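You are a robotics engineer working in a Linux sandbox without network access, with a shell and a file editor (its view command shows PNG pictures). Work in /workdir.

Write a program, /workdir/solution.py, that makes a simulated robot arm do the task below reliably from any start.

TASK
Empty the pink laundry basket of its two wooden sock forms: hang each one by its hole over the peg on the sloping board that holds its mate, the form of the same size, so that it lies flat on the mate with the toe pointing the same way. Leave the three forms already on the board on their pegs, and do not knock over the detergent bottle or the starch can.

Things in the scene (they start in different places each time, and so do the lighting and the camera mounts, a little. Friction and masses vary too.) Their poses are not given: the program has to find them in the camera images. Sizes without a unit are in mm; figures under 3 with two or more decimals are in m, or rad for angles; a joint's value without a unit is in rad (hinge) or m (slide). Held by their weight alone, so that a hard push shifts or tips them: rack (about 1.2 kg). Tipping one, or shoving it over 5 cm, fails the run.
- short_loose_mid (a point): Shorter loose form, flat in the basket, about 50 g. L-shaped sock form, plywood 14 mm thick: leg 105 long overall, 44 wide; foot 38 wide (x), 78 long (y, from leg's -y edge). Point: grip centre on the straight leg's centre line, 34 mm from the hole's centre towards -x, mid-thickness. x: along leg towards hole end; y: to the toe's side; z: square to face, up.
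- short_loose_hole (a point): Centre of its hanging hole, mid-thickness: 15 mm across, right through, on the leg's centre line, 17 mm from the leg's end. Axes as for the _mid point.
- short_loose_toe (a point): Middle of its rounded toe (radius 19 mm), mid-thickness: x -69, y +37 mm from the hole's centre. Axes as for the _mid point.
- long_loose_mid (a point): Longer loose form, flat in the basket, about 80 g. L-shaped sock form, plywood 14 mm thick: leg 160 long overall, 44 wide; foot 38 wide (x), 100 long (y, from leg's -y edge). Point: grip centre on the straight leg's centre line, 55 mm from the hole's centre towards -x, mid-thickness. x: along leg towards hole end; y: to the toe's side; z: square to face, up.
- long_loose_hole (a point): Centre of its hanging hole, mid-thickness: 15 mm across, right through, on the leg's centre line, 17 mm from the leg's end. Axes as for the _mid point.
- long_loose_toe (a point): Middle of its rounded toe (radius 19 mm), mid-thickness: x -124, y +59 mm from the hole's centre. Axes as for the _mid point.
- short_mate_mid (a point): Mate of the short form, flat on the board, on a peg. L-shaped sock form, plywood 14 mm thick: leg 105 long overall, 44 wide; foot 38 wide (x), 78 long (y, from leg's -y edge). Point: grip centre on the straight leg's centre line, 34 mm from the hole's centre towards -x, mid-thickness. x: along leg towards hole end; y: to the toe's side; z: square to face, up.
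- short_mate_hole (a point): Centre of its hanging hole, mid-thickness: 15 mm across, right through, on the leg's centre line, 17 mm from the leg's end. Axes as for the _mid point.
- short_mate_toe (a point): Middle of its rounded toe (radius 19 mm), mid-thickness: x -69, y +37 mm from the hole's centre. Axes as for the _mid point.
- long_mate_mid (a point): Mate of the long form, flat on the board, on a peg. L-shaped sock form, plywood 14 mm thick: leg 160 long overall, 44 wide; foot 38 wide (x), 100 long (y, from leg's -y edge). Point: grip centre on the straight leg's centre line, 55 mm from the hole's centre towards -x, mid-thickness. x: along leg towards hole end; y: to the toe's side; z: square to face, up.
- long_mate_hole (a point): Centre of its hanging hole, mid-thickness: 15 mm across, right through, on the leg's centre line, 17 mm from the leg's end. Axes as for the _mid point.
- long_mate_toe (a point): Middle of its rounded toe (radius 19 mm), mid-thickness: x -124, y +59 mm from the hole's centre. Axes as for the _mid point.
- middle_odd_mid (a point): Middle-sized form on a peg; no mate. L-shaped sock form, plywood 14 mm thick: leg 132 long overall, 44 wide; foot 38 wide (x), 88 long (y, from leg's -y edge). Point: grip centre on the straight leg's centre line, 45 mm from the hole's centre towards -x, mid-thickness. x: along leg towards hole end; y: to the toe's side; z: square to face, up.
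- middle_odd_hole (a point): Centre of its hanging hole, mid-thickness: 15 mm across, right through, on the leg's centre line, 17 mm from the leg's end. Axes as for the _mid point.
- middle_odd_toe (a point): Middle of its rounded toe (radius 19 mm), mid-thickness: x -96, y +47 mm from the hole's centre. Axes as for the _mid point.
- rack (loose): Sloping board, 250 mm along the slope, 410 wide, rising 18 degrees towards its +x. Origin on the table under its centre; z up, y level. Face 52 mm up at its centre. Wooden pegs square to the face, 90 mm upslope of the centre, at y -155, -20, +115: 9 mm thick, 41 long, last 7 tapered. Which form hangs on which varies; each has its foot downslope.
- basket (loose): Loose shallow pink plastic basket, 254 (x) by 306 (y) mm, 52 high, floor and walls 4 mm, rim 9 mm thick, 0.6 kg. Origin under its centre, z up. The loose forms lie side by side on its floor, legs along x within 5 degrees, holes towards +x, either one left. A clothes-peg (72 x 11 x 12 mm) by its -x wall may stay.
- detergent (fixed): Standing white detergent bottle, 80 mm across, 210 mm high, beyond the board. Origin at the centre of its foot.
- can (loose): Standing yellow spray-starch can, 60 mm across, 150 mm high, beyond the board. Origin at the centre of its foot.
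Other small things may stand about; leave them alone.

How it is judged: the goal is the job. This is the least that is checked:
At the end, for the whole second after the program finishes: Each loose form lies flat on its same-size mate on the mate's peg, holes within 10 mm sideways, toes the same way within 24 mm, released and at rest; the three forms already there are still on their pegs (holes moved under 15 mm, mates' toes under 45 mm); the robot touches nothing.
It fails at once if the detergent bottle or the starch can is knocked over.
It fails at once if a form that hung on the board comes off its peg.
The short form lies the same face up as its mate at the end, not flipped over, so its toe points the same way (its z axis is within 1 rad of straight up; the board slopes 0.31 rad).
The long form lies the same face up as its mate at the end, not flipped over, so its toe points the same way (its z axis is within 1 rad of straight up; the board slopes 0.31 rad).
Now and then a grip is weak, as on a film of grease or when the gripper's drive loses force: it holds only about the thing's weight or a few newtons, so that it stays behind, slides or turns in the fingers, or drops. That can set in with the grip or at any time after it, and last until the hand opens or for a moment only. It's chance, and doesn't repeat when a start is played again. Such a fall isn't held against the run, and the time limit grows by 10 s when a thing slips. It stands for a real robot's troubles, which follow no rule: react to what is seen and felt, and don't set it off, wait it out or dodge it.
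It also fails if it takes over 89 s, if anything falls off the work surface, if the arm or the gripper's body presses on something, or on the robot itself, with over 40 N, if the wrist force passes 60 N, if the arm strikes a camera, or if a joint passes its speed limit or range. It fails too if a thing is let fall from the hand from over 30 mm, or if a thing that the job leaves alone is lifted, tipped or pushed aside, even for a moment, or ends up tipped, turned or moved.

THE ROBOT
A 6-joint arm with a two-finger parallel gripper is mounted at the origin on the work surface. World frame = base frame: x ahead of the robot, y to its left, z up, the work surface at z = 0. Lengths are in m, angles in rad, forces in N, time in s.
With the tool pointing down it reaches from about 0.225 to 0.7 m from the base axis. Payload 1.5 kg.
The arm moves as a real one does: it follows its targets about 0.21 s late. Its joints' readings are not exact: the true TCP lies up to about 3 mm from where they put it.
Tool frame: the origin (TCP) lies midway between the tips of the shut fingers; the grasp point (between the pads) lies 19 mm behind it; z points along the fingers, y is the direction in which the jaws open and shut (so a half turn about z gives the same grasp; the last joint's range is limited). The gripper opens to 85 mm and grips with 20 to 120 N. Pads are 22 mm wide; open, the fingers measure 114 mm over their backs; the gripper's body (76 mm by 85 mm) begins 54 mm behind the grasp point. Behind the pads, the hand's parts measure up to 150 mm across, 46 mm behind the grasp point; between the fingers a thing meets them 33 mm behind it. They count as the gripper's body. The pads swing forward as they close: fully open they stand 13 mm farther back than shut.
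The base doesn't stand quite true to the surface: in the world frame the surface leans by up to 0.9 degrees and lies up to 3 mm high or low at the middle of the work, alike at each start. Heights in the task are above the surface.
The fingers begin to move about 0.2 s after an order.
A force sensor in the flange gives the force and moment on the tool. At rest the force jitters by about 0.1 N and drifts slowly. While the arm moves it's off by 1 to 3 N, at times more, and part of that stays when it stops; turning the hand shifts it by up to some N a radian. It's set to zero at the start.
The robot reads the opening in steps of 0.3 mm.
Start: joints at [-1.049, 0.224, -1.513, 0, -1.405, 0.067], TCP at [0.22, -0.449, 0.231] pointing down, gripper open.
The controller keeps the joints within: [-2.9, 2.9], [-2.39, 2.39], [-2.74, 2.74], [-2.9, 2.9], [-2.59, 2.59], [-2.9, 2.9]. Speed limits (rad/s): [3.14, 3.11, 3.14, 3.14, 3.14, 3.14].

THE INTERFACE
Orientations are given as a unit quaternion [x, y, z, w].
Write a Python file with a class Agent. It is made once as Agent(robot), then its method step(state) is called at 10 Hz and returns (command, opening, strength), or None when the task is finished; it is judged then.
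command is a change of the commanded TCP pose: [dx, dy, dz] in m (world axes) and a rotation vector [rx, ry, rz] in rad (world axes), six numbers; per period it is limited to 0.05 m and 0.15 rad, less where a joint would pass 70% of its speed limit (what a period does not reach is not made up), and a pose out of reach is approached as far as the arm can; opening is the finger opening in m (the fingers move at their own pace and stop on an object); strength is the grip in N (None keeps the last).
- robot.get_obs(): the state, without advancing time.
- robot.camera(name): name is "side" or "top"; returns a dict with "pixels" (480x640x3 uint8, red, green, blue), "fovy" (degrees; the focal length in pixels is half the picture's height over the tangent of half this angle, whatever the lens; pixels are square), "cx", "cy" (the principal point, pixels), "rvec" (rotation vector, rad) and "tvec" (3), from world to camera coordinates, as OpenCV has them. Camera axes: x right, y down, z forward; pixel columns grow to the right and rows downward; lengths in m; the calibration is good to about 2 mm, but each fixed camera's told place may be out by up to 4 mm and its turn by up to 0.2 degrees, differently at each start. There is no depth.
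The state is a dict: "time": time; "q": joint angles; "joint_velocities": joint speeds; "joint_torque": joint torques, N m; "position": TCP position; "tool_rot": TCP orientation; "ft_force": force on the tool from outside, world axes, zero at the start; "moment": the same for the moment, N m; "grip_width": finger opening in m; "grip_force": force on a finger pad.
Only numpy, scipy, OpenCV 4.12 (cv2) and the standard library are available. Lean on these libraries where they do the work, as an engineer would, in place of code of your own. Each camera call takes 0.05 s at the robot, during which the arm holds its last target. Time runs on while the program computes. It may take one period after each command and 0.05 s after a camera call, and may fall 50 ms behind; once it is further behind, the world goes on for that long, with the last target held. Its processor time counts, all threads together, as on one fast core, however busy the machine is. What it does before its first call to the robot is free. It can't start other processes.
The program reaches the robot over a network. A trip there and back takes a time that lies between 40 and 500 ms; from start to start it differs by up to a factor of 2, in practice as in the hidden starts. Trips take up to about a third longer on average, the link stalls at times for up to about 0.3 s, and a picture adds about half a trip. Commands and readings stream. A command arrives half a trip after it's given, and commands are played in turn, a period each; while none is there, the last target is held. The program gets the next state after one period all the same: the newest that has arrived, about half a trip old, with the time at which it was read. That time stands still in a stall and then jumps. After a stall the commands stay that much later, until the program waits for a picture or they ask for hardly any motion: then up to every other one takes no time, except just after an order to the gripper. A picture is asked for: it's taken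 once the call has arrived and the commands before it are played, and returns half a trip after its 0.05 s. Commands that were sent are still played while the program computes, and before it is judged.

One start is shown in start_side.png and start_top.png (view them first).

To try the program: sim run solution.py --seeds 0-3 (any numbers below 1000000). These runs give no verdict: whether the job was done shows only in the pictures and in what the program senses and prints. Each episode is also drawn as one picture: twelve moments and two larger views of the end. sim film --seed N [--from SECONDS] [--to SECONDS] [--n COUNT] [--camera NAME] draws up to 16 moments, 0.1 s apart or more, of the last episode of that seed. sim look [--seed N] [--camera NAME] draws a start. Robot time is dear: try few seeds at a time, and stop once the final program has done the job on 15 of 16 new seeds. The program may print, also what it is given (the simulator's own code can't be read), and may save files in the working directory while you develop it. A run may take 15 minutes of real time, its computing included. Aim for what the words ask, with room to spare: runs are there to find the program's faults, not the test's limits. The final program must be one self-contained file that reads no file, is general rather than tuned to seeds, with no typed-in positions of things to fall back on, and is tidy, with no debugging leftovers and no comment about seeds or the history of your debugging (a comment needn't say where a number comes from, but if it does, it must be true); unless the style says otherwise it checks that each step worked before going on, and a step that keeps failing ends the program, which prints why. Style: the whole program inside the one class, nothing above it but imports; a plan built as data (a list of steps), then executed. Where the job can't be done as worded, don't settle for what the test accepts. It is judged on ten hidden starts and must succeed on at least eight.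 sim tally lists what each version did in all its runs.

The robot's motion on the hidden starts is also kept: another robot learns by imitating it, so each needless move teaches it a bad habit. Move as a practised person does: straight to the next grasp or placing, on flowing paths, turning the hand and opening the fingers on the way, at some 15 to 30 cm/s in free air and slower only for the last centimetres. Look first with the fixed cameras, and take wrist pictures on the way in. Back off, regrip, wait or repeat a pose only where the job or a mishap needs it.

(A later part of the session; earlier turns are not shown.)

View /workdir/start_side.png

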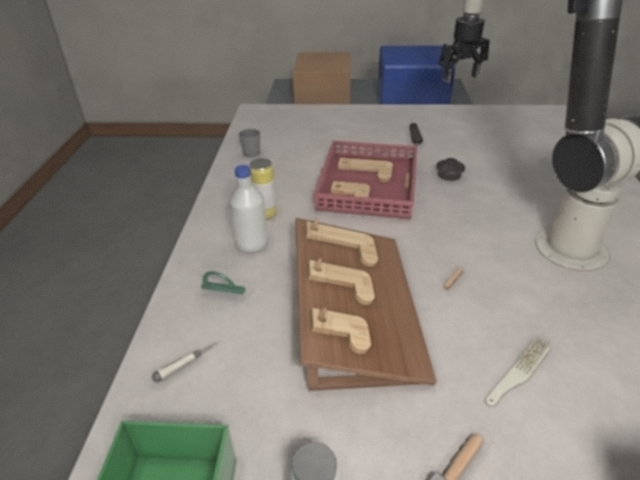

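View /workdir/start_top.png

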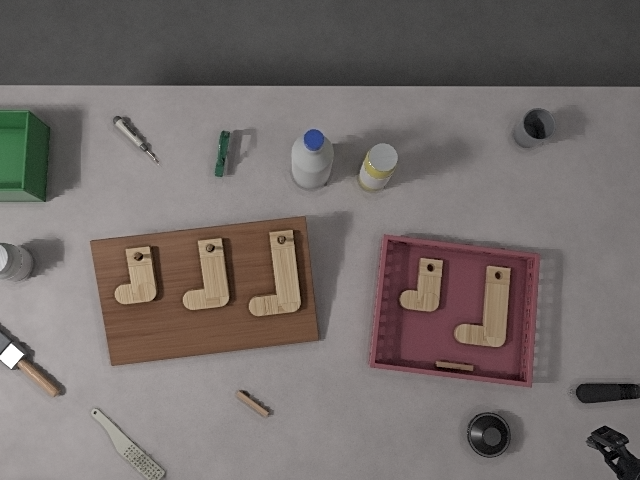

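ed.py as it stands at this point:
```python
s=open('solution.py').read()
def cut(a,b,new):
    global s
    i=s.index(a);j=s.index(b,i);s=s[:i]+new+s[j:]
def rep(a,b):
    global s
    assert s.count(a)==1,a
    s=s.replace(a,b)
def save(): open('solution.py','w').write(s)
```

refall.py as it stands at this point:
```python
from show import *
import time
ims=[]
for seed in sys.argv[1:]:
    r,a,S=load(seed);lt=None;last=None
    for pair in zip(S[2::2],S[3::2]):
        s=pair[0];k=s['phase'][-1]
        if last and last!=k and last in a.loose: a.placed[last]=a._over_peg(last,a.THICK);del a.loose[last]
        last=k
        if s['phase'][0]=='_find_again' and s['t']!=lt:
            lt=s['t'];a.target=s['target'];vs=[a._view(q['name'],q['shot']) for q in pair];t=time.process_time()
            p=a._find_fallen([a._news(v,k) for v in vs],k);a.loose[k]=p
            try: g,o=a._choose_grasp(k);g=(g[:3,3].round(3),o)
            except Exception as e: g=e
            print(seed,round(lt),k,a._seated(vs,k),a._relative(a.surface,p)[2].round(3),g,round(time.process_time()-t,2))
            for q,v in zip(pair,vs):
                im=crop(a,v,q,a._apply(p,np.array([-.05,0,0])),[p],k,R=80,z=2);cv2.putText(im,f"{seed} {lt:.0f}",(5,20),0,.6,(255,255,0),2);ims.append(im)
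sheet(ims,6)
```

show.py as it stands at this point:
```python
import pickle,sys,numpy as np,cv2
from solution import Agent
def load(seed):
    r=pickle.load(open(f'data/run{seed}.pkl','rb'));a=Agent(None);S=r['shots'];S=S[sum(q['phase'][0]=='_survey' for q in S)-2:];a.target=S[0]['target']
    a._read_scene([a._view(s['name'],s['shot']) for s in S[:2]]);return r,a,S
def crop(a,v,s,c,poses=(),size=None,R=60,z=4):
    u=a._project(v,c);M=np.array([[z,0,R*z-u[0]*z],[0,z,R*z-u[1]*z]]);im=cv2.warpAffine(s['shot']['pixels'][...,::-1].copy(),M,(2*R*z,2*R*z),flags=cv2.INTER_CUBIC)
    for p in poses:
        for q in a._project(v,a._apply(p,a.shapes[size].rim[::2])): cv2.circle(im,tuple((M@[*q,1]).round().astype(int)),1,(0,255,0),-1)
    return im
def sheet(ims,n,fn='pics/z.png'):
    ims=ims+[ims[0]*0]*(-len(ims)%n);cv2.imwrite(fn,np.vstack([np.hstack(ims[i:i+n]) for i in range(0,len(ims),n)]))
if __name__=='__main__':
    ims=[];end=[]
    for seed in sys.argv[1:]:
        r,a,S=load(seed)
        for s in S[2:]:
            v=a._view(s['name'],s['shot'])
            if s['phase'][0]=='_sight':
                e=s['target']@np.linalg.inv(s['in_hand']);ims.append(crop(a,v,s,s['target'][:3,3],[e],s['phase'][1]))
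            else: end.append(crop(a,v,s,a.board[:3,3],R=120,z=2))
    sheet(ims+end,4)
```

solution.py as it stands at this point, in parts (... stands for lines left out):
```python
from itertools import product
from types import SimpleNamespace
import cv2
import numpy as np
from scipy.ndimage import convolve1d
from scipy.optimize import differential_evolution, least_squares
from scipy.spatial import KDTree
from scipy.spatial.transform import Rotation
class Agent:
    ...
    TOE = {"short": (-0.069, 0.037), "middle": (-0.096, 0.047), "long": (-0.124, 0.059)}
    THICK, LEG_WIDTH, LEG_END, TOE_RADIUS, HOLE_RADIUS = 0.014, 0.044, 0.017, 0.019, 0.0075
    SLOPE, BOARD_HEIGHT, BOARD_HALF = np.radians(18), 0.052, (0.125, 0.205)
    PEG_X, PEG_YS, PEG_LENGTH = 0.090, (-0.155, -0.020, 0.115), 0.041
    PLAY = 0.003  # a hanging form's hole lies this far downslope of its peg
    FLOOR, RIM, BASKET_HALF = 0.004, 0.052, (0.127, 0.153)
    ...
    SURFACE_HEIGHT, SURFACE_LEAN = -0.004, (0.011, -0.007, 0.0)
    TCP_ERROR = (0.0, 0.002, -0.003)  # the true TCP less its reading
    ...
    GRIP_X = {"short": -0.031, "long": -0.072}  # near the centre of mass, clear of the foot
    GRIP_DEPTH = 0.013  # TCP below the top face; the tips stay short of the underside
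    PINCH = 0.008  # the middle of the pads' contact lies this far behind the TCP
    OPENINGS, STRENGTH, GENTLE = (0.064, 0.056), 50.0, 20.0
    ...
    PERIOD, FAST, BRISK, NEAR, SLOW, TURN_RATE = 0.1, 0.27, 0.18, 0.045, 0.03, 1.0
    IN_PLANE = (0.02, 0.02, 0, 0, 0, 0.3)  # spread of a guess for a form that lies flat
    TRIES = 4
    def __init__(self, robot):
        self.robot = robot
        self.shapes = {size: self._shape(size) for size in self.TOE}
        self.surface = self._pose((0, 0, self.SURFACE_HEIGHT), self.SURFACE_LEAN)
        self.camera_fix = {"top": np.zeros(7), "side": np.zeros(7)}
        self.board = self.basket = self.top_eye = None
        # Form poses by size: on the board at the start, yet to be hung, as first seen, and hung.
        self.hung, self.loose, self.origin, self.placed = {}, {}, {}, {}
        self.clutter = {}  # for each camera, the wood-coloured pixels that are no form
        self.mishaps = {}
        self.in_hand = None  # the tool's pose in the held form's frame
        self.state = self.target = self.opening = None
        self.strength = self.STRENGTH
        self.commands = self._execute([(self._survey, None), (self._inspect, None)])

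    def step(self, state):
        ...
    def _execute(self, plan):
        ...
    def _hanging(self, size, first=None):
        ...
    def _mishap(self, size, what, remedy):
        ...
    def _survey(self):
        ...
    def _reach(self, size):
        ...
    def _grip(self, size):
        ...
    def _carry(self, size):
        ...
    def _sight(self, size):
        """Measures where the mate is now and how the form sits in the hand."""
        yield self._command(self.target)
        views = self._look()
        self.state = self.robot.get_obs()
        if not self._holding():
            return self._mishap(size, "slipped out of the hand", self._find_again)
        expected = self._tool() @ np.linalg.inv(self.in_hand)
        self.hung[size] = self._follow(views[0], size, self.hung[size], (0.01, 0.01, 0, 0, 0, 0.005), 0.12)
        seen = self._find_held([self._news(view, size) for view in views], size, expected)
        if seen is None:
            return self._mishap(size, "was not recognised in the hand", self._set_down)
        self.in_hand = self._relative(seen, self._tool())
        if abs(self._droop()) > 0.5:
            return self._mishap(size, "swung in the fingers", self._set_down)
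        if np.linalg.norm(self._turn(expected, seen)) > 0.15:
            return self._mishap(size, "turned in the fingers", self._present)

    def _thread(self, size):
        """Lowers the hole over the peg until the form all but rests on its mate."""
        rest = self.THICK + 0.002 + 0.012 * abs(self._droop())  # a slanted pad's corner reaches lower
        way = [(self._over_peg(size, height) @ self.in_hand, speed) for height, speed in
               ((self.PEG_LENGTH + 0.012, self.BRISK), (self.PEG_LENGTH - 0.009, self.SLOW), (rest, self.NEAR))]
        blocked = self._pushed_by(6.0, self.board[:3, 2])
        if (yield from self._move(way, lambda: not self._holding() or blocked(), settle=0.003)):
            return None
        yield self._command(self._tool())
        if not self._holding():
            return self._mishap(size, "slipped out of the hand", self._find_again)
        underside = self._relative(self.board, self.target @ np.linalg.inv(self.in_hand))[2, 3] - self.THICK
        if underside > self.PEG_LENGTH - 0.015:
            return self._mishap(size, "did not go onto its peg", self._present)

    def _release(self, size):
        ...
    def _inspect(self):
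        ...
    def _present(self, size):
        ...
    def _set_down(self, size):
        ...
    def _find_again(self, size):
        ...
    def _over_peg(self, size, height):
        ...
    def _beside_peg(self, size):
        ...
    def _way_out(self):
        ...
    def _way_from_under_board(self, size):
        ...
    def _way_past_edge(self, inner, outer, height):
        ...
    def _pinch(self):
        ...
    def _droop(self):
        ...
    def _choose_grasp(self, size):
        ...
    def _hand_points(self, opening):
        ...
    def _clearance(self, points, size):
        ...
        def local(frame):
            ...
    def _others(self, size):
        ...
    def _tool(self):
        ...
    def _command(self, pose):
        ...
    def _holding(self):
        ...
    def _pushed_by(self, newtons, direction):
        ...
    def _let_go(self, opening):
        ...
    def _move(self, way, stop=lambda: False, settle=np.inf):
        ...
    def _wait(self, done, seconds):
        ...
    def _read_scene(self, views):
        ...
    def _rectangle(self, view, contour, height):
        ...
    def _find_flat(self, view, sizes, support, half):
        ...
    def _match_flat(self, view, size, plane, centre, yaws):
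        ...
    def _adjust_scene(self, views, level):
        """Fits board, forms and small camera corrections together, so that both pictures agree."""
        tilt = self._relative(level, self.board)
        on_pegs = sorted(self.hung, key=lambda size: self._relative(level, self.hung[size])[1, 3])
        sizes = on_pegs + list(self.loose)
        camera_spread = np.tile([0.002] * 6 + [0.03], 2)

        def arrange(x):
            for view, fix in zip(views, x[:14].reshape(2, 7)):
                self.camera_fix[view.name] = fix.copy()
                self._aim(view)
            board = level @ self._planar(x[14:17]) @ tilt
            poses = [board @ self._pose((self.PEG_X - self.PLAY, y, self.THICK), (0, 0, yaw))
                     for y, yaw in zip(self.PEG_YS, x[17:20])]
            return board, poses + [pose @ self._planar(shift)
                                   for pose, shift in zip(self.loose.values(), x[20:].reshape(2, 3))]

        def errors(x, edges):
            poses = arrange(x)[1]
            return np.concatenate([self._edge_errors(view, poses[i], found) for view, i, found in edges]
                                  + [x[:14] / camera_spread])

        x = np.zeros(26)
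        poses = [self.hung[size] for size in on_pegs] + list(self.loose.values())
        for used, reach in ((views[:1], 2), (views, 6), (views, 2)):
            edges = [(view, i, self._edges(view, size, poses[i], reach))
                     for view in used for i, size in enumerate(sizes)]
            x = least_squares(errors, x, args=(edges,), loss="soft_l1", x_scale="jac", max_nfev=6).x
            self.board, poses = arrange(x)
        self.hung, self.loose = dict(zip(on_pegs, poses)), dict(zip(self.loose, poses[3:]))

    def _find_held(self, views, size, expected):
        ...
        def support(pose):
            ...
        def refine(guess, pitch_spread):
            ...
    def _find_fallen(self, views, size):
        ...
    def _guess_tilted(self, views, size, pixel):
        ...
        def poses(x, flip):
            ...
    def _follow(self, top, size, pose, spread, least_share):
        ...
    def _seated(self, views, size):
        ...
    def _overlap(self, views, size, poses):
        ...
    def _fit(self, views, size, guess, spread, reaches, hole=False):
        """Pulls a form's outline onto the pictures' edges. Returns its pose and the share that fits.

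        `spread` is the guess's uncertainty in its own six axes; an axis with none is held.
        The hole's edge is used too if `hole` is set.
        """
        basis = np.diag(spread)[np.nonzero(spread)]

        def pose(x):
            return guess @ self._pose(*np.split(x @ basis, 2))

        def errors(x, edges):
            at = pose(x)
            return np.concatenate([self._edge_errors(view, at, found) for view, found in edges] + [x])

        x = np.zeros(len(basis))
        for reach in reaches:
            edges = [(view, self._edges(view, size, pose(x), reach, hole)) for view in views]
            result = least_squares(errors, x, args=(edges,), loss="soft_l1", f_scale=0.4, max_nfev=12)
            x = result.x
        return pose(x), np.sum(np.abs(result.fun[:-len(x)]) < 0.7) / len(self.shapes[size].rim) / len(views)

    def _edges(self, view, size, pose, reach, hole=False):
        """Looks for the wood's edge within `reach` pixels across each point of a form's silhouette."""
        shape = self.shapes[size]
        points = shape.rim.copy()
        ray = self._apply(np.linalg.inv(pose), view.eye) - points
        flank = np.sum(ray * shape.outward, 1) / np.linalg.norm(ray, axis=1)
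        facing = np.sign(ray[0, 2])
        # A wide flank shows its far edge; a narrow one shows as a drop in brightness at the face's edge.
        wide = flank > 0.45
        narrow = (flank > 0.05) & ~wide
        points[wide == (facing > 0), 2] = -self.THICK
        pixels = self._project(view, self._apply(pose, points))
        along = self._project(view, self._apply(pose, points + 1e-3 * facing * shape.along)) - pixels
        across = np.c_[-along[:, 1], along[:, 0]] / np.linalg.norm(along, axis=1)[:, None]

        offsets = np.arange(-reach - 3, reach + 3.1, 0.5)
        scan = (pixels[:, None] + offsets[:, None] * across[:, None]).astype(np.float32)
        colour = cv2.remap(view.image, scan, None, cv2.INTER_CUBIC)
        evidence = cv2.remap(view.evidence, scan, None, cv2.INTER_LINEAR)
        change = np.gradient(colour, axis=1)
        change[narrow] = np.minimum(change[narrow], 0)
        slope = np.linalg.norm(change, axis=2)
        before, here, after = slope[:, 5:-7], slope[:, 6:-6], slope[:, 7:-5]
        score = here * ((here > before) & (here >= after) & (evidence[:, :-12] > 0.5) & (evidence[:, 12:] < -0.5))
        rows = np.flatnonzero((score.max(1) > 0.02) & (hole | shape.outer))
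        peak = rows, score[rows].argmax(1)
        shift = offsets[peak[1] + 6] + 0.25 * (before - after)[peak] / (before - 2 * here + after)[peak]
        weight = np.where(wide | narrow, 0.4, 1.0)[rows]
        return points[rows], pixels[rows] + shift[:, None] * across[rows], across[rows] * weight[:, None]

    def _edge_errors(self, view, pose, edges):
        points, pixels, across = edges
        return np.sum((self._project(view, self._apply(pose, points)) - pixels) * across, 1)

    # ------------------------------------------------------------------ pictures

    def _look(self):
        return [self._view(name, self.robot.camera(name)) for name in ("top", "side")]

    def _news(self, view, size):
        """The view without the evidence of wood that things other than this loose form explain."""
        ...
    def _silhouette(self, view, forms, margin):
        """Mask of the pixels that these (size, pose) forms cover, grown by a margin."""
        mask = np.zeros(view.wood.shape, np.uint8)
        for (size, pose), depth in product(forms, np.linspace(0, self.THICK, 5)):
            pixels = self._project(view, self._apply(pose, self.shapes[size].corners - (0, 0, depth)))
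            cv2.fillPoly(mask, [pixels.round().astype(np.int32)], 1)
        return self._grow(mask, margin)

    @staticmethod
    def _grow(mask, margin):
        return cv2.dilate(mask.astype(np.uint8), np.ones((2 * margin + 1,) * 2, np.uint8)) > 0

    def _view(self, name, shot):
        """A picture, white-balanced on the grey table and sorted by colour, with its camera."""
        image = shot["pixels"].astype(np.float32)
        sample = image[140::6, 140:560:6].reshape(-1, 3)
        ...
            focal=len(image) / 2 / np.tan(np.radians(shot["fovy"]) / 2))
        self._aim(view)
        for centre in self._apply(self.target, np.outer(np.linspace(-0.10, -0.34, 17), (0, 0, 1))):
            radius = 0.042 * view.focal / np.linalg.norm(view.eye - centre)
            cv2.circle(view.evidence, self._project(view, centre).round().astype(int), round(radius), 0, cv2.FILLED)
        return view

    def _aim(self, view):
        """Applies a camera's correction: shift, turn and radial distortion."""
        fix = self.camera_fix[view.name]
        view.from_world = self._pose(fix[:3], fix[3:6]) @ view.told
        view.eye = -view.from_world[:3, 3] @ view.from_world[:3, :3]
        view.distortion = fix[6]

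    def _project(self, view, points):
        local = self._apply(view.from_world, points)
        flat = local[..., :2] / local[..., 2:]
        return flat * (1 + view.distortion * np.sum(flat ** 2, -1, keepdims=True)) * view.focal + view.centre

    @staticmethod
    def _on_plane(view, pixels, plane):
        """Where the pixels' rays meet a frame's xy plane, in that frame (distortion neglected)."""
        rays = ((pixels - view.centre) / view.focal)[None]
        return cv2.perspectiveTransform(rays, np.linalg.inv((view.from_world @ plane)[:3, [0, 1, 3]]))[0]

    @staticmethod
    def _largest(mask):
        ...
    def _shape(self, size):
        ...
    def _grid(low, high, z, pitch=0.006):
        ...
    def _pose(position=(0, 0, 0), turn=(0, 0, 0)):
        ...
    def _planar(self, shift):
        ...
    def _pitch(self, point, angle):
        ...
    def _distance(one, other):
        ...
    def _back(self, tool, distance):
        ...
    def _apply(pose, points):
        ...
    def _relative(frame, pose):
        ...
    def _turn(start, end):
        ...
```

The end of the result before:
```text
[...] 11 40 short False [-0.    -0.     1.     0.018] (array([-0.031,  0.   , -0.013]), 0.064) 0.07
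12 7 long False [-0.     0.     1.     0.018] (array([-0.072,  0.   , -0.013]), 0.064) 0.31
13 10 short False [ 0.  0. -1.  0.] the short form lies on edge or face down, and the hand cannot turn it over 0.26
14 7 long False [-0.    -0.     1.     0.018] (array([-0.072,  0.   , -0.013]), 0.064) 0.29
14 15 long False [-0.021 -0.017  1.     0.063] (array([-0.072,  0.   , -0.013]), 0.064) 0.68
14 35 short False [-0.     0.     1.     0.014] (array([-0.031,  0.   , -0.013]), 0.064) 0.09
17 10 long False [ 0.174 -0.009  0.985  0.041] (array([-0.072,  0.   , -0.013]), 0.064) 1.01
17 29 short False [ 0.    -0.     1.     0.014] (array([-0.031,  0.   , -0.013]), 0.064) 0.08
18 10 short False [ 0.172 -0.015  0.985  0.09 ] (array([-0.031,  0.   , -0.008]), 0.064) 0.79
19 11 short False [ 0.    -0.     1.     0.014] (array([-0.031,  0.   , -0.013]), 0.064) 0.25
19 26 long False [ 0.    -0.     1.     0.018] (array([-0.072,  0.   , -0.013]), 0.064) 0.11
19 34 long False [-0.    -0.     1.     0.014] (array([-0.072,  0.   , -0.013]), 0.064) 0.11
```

```bash
cd /workdir; cat > pri.py <<'E'
import pickle,numpy as np
np.set_printoptions(precision=1,suppress=True,linewidth=220)
src=open('solution.py').read()
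seeds=[0,1,2,3,4,5,6,7,8,10,14,15,17,19]
R={s:pickle.load(open(f'data/run{s}.pkl','rb'))['shots'] for s in seeds}
for w,ks,nar in [(1,.03,.45),(.3,.03,.45),(.15,.03,.45),(.08,.03,.45),(.04,.03,.45),(.15,.003,.45)]:
    t=src.replace("[self._edge_errors(view, poses[i], found) for",f"[{w}*np.arcsinh(self._edge_errors(view, poses[i], found)) for").replace('args=(edges,), loss="soft_l1", x_scale','args=(edges,), x_scale').replace("[0.03], 2",f"[{ks}], 2").replace("flank > 0.45",f"flank > {nar}")
    g={};exec(t,g);Y=[];Z=[];K=[];E=[]
    for sd in seeds:
        S=R[sd];a=g['Agent'](None);a.target=S[0]['target'];vs=[a._view(s['name'],s['shot']) for s in S[:2]];a._read_scene(vs);K.append([f[6]*100 for f in a.camera_fix.values()])
        E.append(np.mean([a._fit(vs[1:],k,p,(1e-6,0,0,0,0,0),(2,))[1] for k,p in a.hung.items()]))
        pair=[p for p in zip(S[2::2],S[3::2]) if p[0]['phase'][0]=='_sight'][sd==17];s=pair[0];a.target=s['target'];a.in_hand=s['in_hand'];k=s['phase'][1]
        e=a.target@np.linalg.inv(a.in_hand);p=a._find_held([a._news(a._view(q['name'],q['shot']),k) for q in pair],k,e);d=a._relative(e,p)[:3,3]*1e3;Y.append(d[1]-2*(sd<3));Z.append(d[2])
    print(w,ks,nar,np.array(Y),'mean %.1f sd %.1f zsd %.1f side %.2f'%(np.mean(Y),np.std(Y),np.std(Z),np.mean(E)),np.mean(K,0))
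E
OPENBLAS_NUM_THREADS=1 python3 pri.py
```

```text
1 0.03 0.45 [ 1.5  4.7  3.   0.6 -0.1  1.   2.7  1.7 -1.9  1.4  3.8  3.9  4.3  3.7] mean 2.2 sd 1.8 zsd 0.3 side 0.74 [2.4 1.3]
0.3 0.03 0.45 [ 0.2  3.6  2.  -2.8 -1.1 -0.8 -0.2 -0.8 -4.  -0.3  1.5  2.1  2.2  2.4] mean 0.3 sd 2.1 zsd 0.3 side 0.74 [0.7 0.3]
0.15 0.03 0.45 [ 0.3  3.8  1.8 -3.7 -1.3 -1.1 -0.8 -1.5 -4.3 -0.9  1.4  1.9  2.   2.4] mean 0.0 sd 2.3 zsd 0.5 side 0.73 [0.2 0. ]
0.08 0.03 0.45 [ 0.4  4.7  1.7 -3.8 -1.4 -0.9 -1.  -1.6 -4.1 -1.3  1.9  2.   2.6  2.8] mean 0.1 sd 2.5 zsd 1.2 side 0.65 [ 0.1 -0. ]
0.04 0.03 0.45 [ 0.5  6.2  1.7 -3.5 -1.8 -0.5 -0.8 -1.5 -3.5 -1.6  3.   2.3  4.   3.7] mean 0.6 sd 2.9 zsd 2.5 side 0.49 [ 0. -0.]
0.15 0.003 0.45 [-0.2  3.8  1.8 -3.7 -1.3 -1.1 -0.8 -1.5 -4.3 -0.9  1.4  1.8  2.   2.5] mean -0.0 sd 2.3 zsd 0.5 side 0.73 [0. 0.]
```

```bash
cd /workdir; python3 - <<'E'
from ed import *
rep('np.zeros(7), "side": np.zeros(7)','np.eye(4), "side": np.eye(4)')
cut("        camera_spread =","        poses = [self.hung[size] for size in on_pegs]",'''        camera_spread, edge_spread = 0.002, 2.5  # m or rad; pixels, as the points of an edge err together

        def arrange(x):
            for view, (shift, turn) in zip(views, x[:12].reshape(2, 2, 3)):
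                self.camera_fix[view.name] = self._pose(shift, turn)
                self._aim(view)
            board = level @ self._planar(x[12:15]) @ tilt
            poses = [board @ self._pose((self.PEG_X - self.PLAY, y, self.THICK), (0, 0, yaw))
                     for y, yaw in zip(self.PEG_YS, x[15:18])]
            return board, poses + [pose @ self._planar(shift)
                                   for pose, shift in zip(self.loose.values(), x[18:].reshape(2, 3))]

        def errors(x, edges):
            poses = arrange(x)[1]
            return np.concatenate([self._edge_errors(view, poses[i], found) / edge_spread for view, i, found in edges]
                                  + [x[:12] / camera_spread])

        x = np.zeros(24)
''')
rep('loss="soft_l1", x_scale="jac"','x_scale="jac"')
rep('loss="soft_l1", f_scale=0.4, ','')
rep("< 0.7) / len(self.shapes","< 0.6) / len(self.shapes")
cut("        points, pixels, across = edges","    # ------------------------------------------------------------------ pictures",'''        """How far the outline lies off the edges found, in pixels, with large errors softened."""
        points, pixels, across = edges
        errors = np.sum((self._project(view, self._apply(pose, points)) - pixels) * across, 1)
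        return errors * np.sqrt(2 / (1 + np.hypot(1, errors / 0.4)))

''')
cut("    def _aim","    @staticmethod\n    def _on_plane",'''    def _aim(self, view):
        """Applies the camera's correction to the pose it was told to have."""
        view.from_world = self.camera_fix[view.name] @ view.told
        view.eye = -view.from_world[:3, 3] @ view.from_world[:3, :3]

    def _project(self, view, points):
        local = self._apply(view.from_world, points)
        return local[..., :2] / local[..., 2:] * view.focal + view.centre

''')
rep(" (distortion neglected)","")
cut("        if np.linalg.norm(self._turn(expected, seen))","\n    def _thread","")
rep('''        offsets = np.arange(-reach - 3, reach + 3.1, 0.5)
''','''        # An edge has wood 3 pixels inside it and background 3 or 5 pixels outside.
        offsets = np.arange(-reach - 3, reach + 5.1, 0.5)
''')
cut("        before, here, after =","        rows =",'''        before, here, after = slope[:, 5:-11], slope[:, 6:-10], slope[:, 7:-9]
        border = (evidence[:, :-16] > 0.5) & (np.minimum(evidence[:, 12:-4], evidence[:, 16:]) < -0.5)
        score = here * (border & (here > before) & (here >= after))
''')
save()
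E
python3 chk.py 0 1 2 3 4 5 6 7 8 14 15 16 17 19; python3 refall.py 3 10 11 12 13 14 17 18 19|cut -c1-120
python3 - <<'E'
from show import *
ims=[]
for seed,ts in((14,(21,)),(16,(32,34,51,55))):
    r,a,S=load(seed)
    for s in S[2::2]:
        if round(s['t']) in ts:
            a.target=s['target'];v=a._view('top',s['shot']);k='long' if seed==14 else 'short';c=a.hung[k][:3,3]-[.03,.03,0];p=a._follow(v,k,a.hung[k],(.01,.01,0,0,0,.005),.12)
            ims+=[crop(a,v,s,c,[p],k,R=48,z=5),crop(a,v,{'shot':{'pixels':np.dstack([v.evidence*100+120]*3).astype('B')}},c,[p],k,R=48,z=5)]
sheet(ims,4)
E
```

View /workdir/pics/z.png

```text
0 short mate [0.2 0.1] -0.0 [ 1.   1.1 -0.1] [ 0. -0. -0.] share 0.29 thread F [ 0.7 -4.   1.8]
0 long mate [-0.   0.9] 0.0 [ 1.   2.1 -0.2] [-0.  0. -0.] share 0.37 thread F [1.7 1.9 1.4]
0 seated [True, True] [[45, 25], [7, 41], [105, 61]]
1 short mate [ 1.4 -0.1] -0.0 [3.2 5.2 0.1] [-0.  -0.   0.1] share 0.31 thread F [-1.   1.2 -1.4]
1 long mate [0.7 0.1] 0.0 [ 2.   2.6 -0.1] [0. 0. 0.] share 0.31 thread F [-1.5 -4.9  2.4]
1 seated [True, True] [[58, 33], [23, 76], [89, 51]]
2 short mate [0.2 0.1] -0.0 [-0.7  3.7 -0.2] [ 0. -0. -0.] share 0.31 thread F [-0.8  0.9 -1.4]
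2 long mate [0.3 0. ] -0.1 [ 0.7  3.6 -1.3] [-0.  -0.  -0.1] share 0.45 thread F [ 4.   2.1 17.1]
2 seated [True, True] [[73, 41], [34, 93], [101, 70]]
3 long mate [0. 0.] -0.1 [ 0.5 -2.2  0.3] [-0.   0.  -0.1] share 0.46 thread F [-1.1 -1.  -1.4]
3 short mate [ 0.6 -0. ] 0.0 [-0.6 -1.5  0.6] [0. 0. 0.] share 0.39 thread F [ 1.8 -1.  -1.5]
3 seated [True, True] [[73, 35], [25, 61], [31, 21]]
4 short mate [0.1 0. ] -0.0 [ 0.9 -1.1 -0.2] [ 0.  0. -0.] share 0.33 thread F [-1.1  1.1 -1. ]
4 long mate [-0.  0.] -0.0 [ 0.5 -1.4 -0.2] [ 0.   0.  -0.1] share 0.40 thread F [1.9 1.7 1.4]
4 seated [True, True] [[43, 27], [34, 94], [104, 67]]
5 short mate [0.6 0. ] 0.0 [ 1.6 -0.8  0. ] [ 0. -0.  0.] share 0.32 thread F [1.  0.9 1.5]
5 long mate [ 1. -0.] 0.0 [ 0.7 -0.7  0.4] [-0.   0.  -0.1] share 0.45 thread F [0.7 1.  1.4]
5 seated [True, True] [[51, 14], [10, 47], [102, 42]]
6 short mate [0.1 0. ] 0.0 [-0.3  0.1  0.1] [-0.  0.  0.] share 0.32 thread F [ 1.  -1.   0.7]
6 long mate [ 0.1 -0. ] -0.0 [ 0.7 -1.3  0.2] [-0. -0.  0.] share 0.43 thread F [-0.9 -1.5 -1. ]
6 seated [True, True] [[73, 49], [30, 92], [95, 64]]
7 short mate [0.7 0. ] -0.0 [-2.6 -0.5  0. ] [0. 0. 0.] share 0.36 thread F [-1.  -1.3 -0.9]
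7 long mate [-0.4 -0. ] -0.1 [ 0.3 -0.8 -0.3] [0.  0.  0.1] share 0.42 thread F [-1.1  1.4  1. ]
7 seated [True, True] [[74, 44], [29, 92], [99, 70]]
8 short mate [0.2 0. ] 0.0 [ 0.8 -4.  -0.2] [ 0. -0. -0.] share 0.35 thread F [-1.1  1.6 -1.3]
8 long mate [-0.3 -0. ] -0.1 [ 2.2 -3.8  6.1] [ 0.  -4.3 -0.2] share 0.44 thread F [0.9 1.  0.9]
8 seated [True, True] [[73, 45], [28, 91], [93, 69]]
14 long mate [9.7 0. ] 0.0 [ 2.1  1.3 -0. ] [-0.  0. -0.] share 0.37 thread F [-1.3 -1.1  1. ]
14 short mate [0.4 0. ] 0.0 [0.7 1.6 0.1] [-0. -0.  0.] share 0.31 thread F [-1.5  1.4  1.3]
14 short mate [0.1 0.1] 0.0 [2.9 2.1 0.3] [0. 0. 0.] share 0.32 thread F [-1.5  1.4  1.3]
14 seated [True, True] [[70, 33], [29, 90], [68, 46]]
15 short mate [0.6 0.1] 0.0 [-1.4  2.   0. ] [-0. -0.  0.] share 0.32 thread F [ 6.4 -3.8 23.3]
15 short mate [4.8 1.7] 0.0 [ 0.5 -3.1 -0.2] [-0.  0. -0.] share 0.33 thread F [ 6.4 -3.8 23.3]
15 long mate [4.7 1.3] 0.1 [-1.8  1.4  0.4] [ 0.  0. -0.] share 0.42 thread F [-3.1 -2.9  9.9]
15 long mate [-0.1  0.1] 0.0 [ 1.3 -2.5  6.4] [ 0.  -4.5 -0.1] share 0.45 thread F [-3.1 -2.9  9.9]
15 seated [True, True] [[49, 33], [9, 46], [104, 38]]
16 long mate [6.7 2.1] 0.1 [ 2.1 -4.4 12.1] [ 0.  -8.9 -0. ] share 0.39 thread F [ 2.6 -2.1  6.5]
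16 long mate [-2.7 -0.1] -0.0 [ 0.1 -4.3 -0.7] [-0.  -0.  -0.2] share 0.40 thread F [ 2.6 -2.1  6.5]
16 short mate [14.2  4. ] 0.1 [-2.5 -4.5  8.3] [  0.  -17.8  -0. ] share 0.22 thread F [-2.4 -1.8 15.8]
16 short NONE
16 short mate [0. 0.] 0.0 [-0. -0. -0.] [0. 0. 0.] share 0.06 thread F [-2.4 -1.8 15.8]
16 short NONE
16 short mate [0. 0.] 0.0 [-0. -0. -0.] [0. 0. 0.] share 0.10 thread F [-2.4 -1.8 15.8]
16 short mate [5.7 0.3] 0.2 [ 3.3 -4.2  0.4] [0. 0. 0.] share 0.32 thread F [-2.4 -1.8 15.8]
16 seated [True, False] [[17, 65], [25, 83], [62, 50]]
16 seated [False, False] [[17, 66], [25, 85], [54, 61]]
16 short mate [1.9 0.2] 0.3 [ 2.6 -3.6  0.3] [ 0.  0. -0.] share 0.31 thread F [-2.4 -1.8 15.8]
16 seated [True, False] [[16, 64], [26, 82], [54, 48]]
16 short mate [0.7 0.2] 0.2 [ 2.3 -3.7  0. ] [ 0. -0.  0.] share 0.31 thread F [-2.4 -1.8 15.8]
16 seated [True, False] [[17, 66], [27, 86], [68, 55]]
16 short mate [0.1 0.2] 0.2 [ 2.7 -3.8  0. ] [ 0.  0. -0.] share 0.31 thread F [-2.4 -1.8 15.8]
16 seated [True, False] [[16, 65], [25, 85], [67, 42]]
17 long mate [-0.1  0. ] -0.0 [-12.3   2.   33.5] [ -0.  -25.8   0. ] share 0.31 thread F [-1.1 -1.1  1.5]
17 long mate [ 0.1 -0. ] -0.0 [-0.5  2.3  0.6] [-0.   0.   0.1] share 0.42 thread F [-1.1 -1.1  1.5]
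17 short mate [-0.1  0. ] 0.0 [-3.7  2.2 -0.2] [-0.  0. -0.] share 0.35 thread F [ 1.4 -1.2 -0.8]
17 seated [True, True] [[74, 42], [10, 27], [75, 54]]
19 short mate [-0.  0.] -0.0 [0.7 2.6 0. ] [-0.   0.   0.1] share 0.34 thread F [ 2.3 -2.6  1.5]
19 short mate [ 0.1 -0.1] -0.0 [-0.5  1.7  5.4] [  0.  -10.7  -0. ] share 0.26 thread F [ 2.3 -2.6  1.5]
19 long mate [-8.2 12.4] -0.4 [-2.3  1.3 -0.8] [-0.  -0.  -0.1] share 0.40 thread F [-3.  -2.8 18.3]
19 long mate [1.1 0.2] -0.3 [ 0.8 -2.7 -0.8] [ 0.  -0.  -0.1] share 0.40 thread F [-3.  -2.8 18.3]
19 long mate [2.2 0.2] -0.2 [ 0.1 -3.5  7.6] [-0.  -6.2  0. ] share 0.38 thread F [-3.  -2.8 18.3]
19 long mate [2.2 0.2] -0.1 [ 1.9 -3.6  7.3] [-0.  -5.2  0. ] share 0.38 thread F [-3.  -2.8 18.3]
3 17 short False [0.    0.    1.    0.018] (array([-0.031,  0.   , -0.013]), 0.064) 0.26
10 10 long False [ 0.  0. -1.  0.] the long form lies on edge or face down, and the hand cannot turn it over 0.28
11 9 short False [0.    0.    1.    0.014] (array([-0.031,  0.   , -0.013]), 0.064) 0.27
11 22 short False [-0.    -0.     1.     0.018] (array([-0.031,  0.   , -0.013]), 0.064) 0.07
11 28 short False [-0.    -0.     1.     0.018] (array([-0.031,  0.   , -0.013]), 0.064) 0.07
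11 34 short False [-0.    -0.     1.     0.018] (array([-0.031,  0.   , -0.013]), 0.064) 0.07
11 40 short False [0.    0.    1.    0.018] (array([-0.031,  0.   , -0.013]), 0.064) 0.07
12 7 long False [0.    0.    1.    0.018] (array([-0.072,  0.   , -0.013]), 0.064) 0.3
13 10 short False [ 0.  0. -1.  0.] the short form lies on edge or face down, and the hand cannot turn it over 0.24
14 7 long False [-0.    -0.     1.     0.018] (array([-0.072,  0.   , -0.013]), 0.064) 0.29
14 15 long False [-0.014 -0.025  1.     0.064] (array([-0.072,  0.   , -0.013]), 0.064) 0.53
14 35 short False [-0.     0.     1.     0.014] (array([-0.031,  0.   , -0.013]), 0.064) 0.07
17 10 long False [ 0.171 -0.013  0.985  0.041] (array([-0.072,  0.   , -0.013]), 0.064) 0.88
17 29 short False [ 0.    -0.     1.     0.014] (array([-0.023,  0.   , -0.013]), 0.064) 0.07
18 10 short False [0.166 0.01  0.986 0.089] the short form lies where the fingers have no room to grip it 0.84
19 11 short False [0.    0.    1.    0.014] (array([-0.031,  0.   , -0.013]), 0.064) 0.26
19 26 long False [ 0.    -0.     1.     0.018] (array([-0.072,  0.   , -0.013]), 0.064) 0.08
19 34 long False [ 0.    -0.     1.     0.014] (array([-0.072,  0.   , -0.013]), 0.064) 0.08
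```

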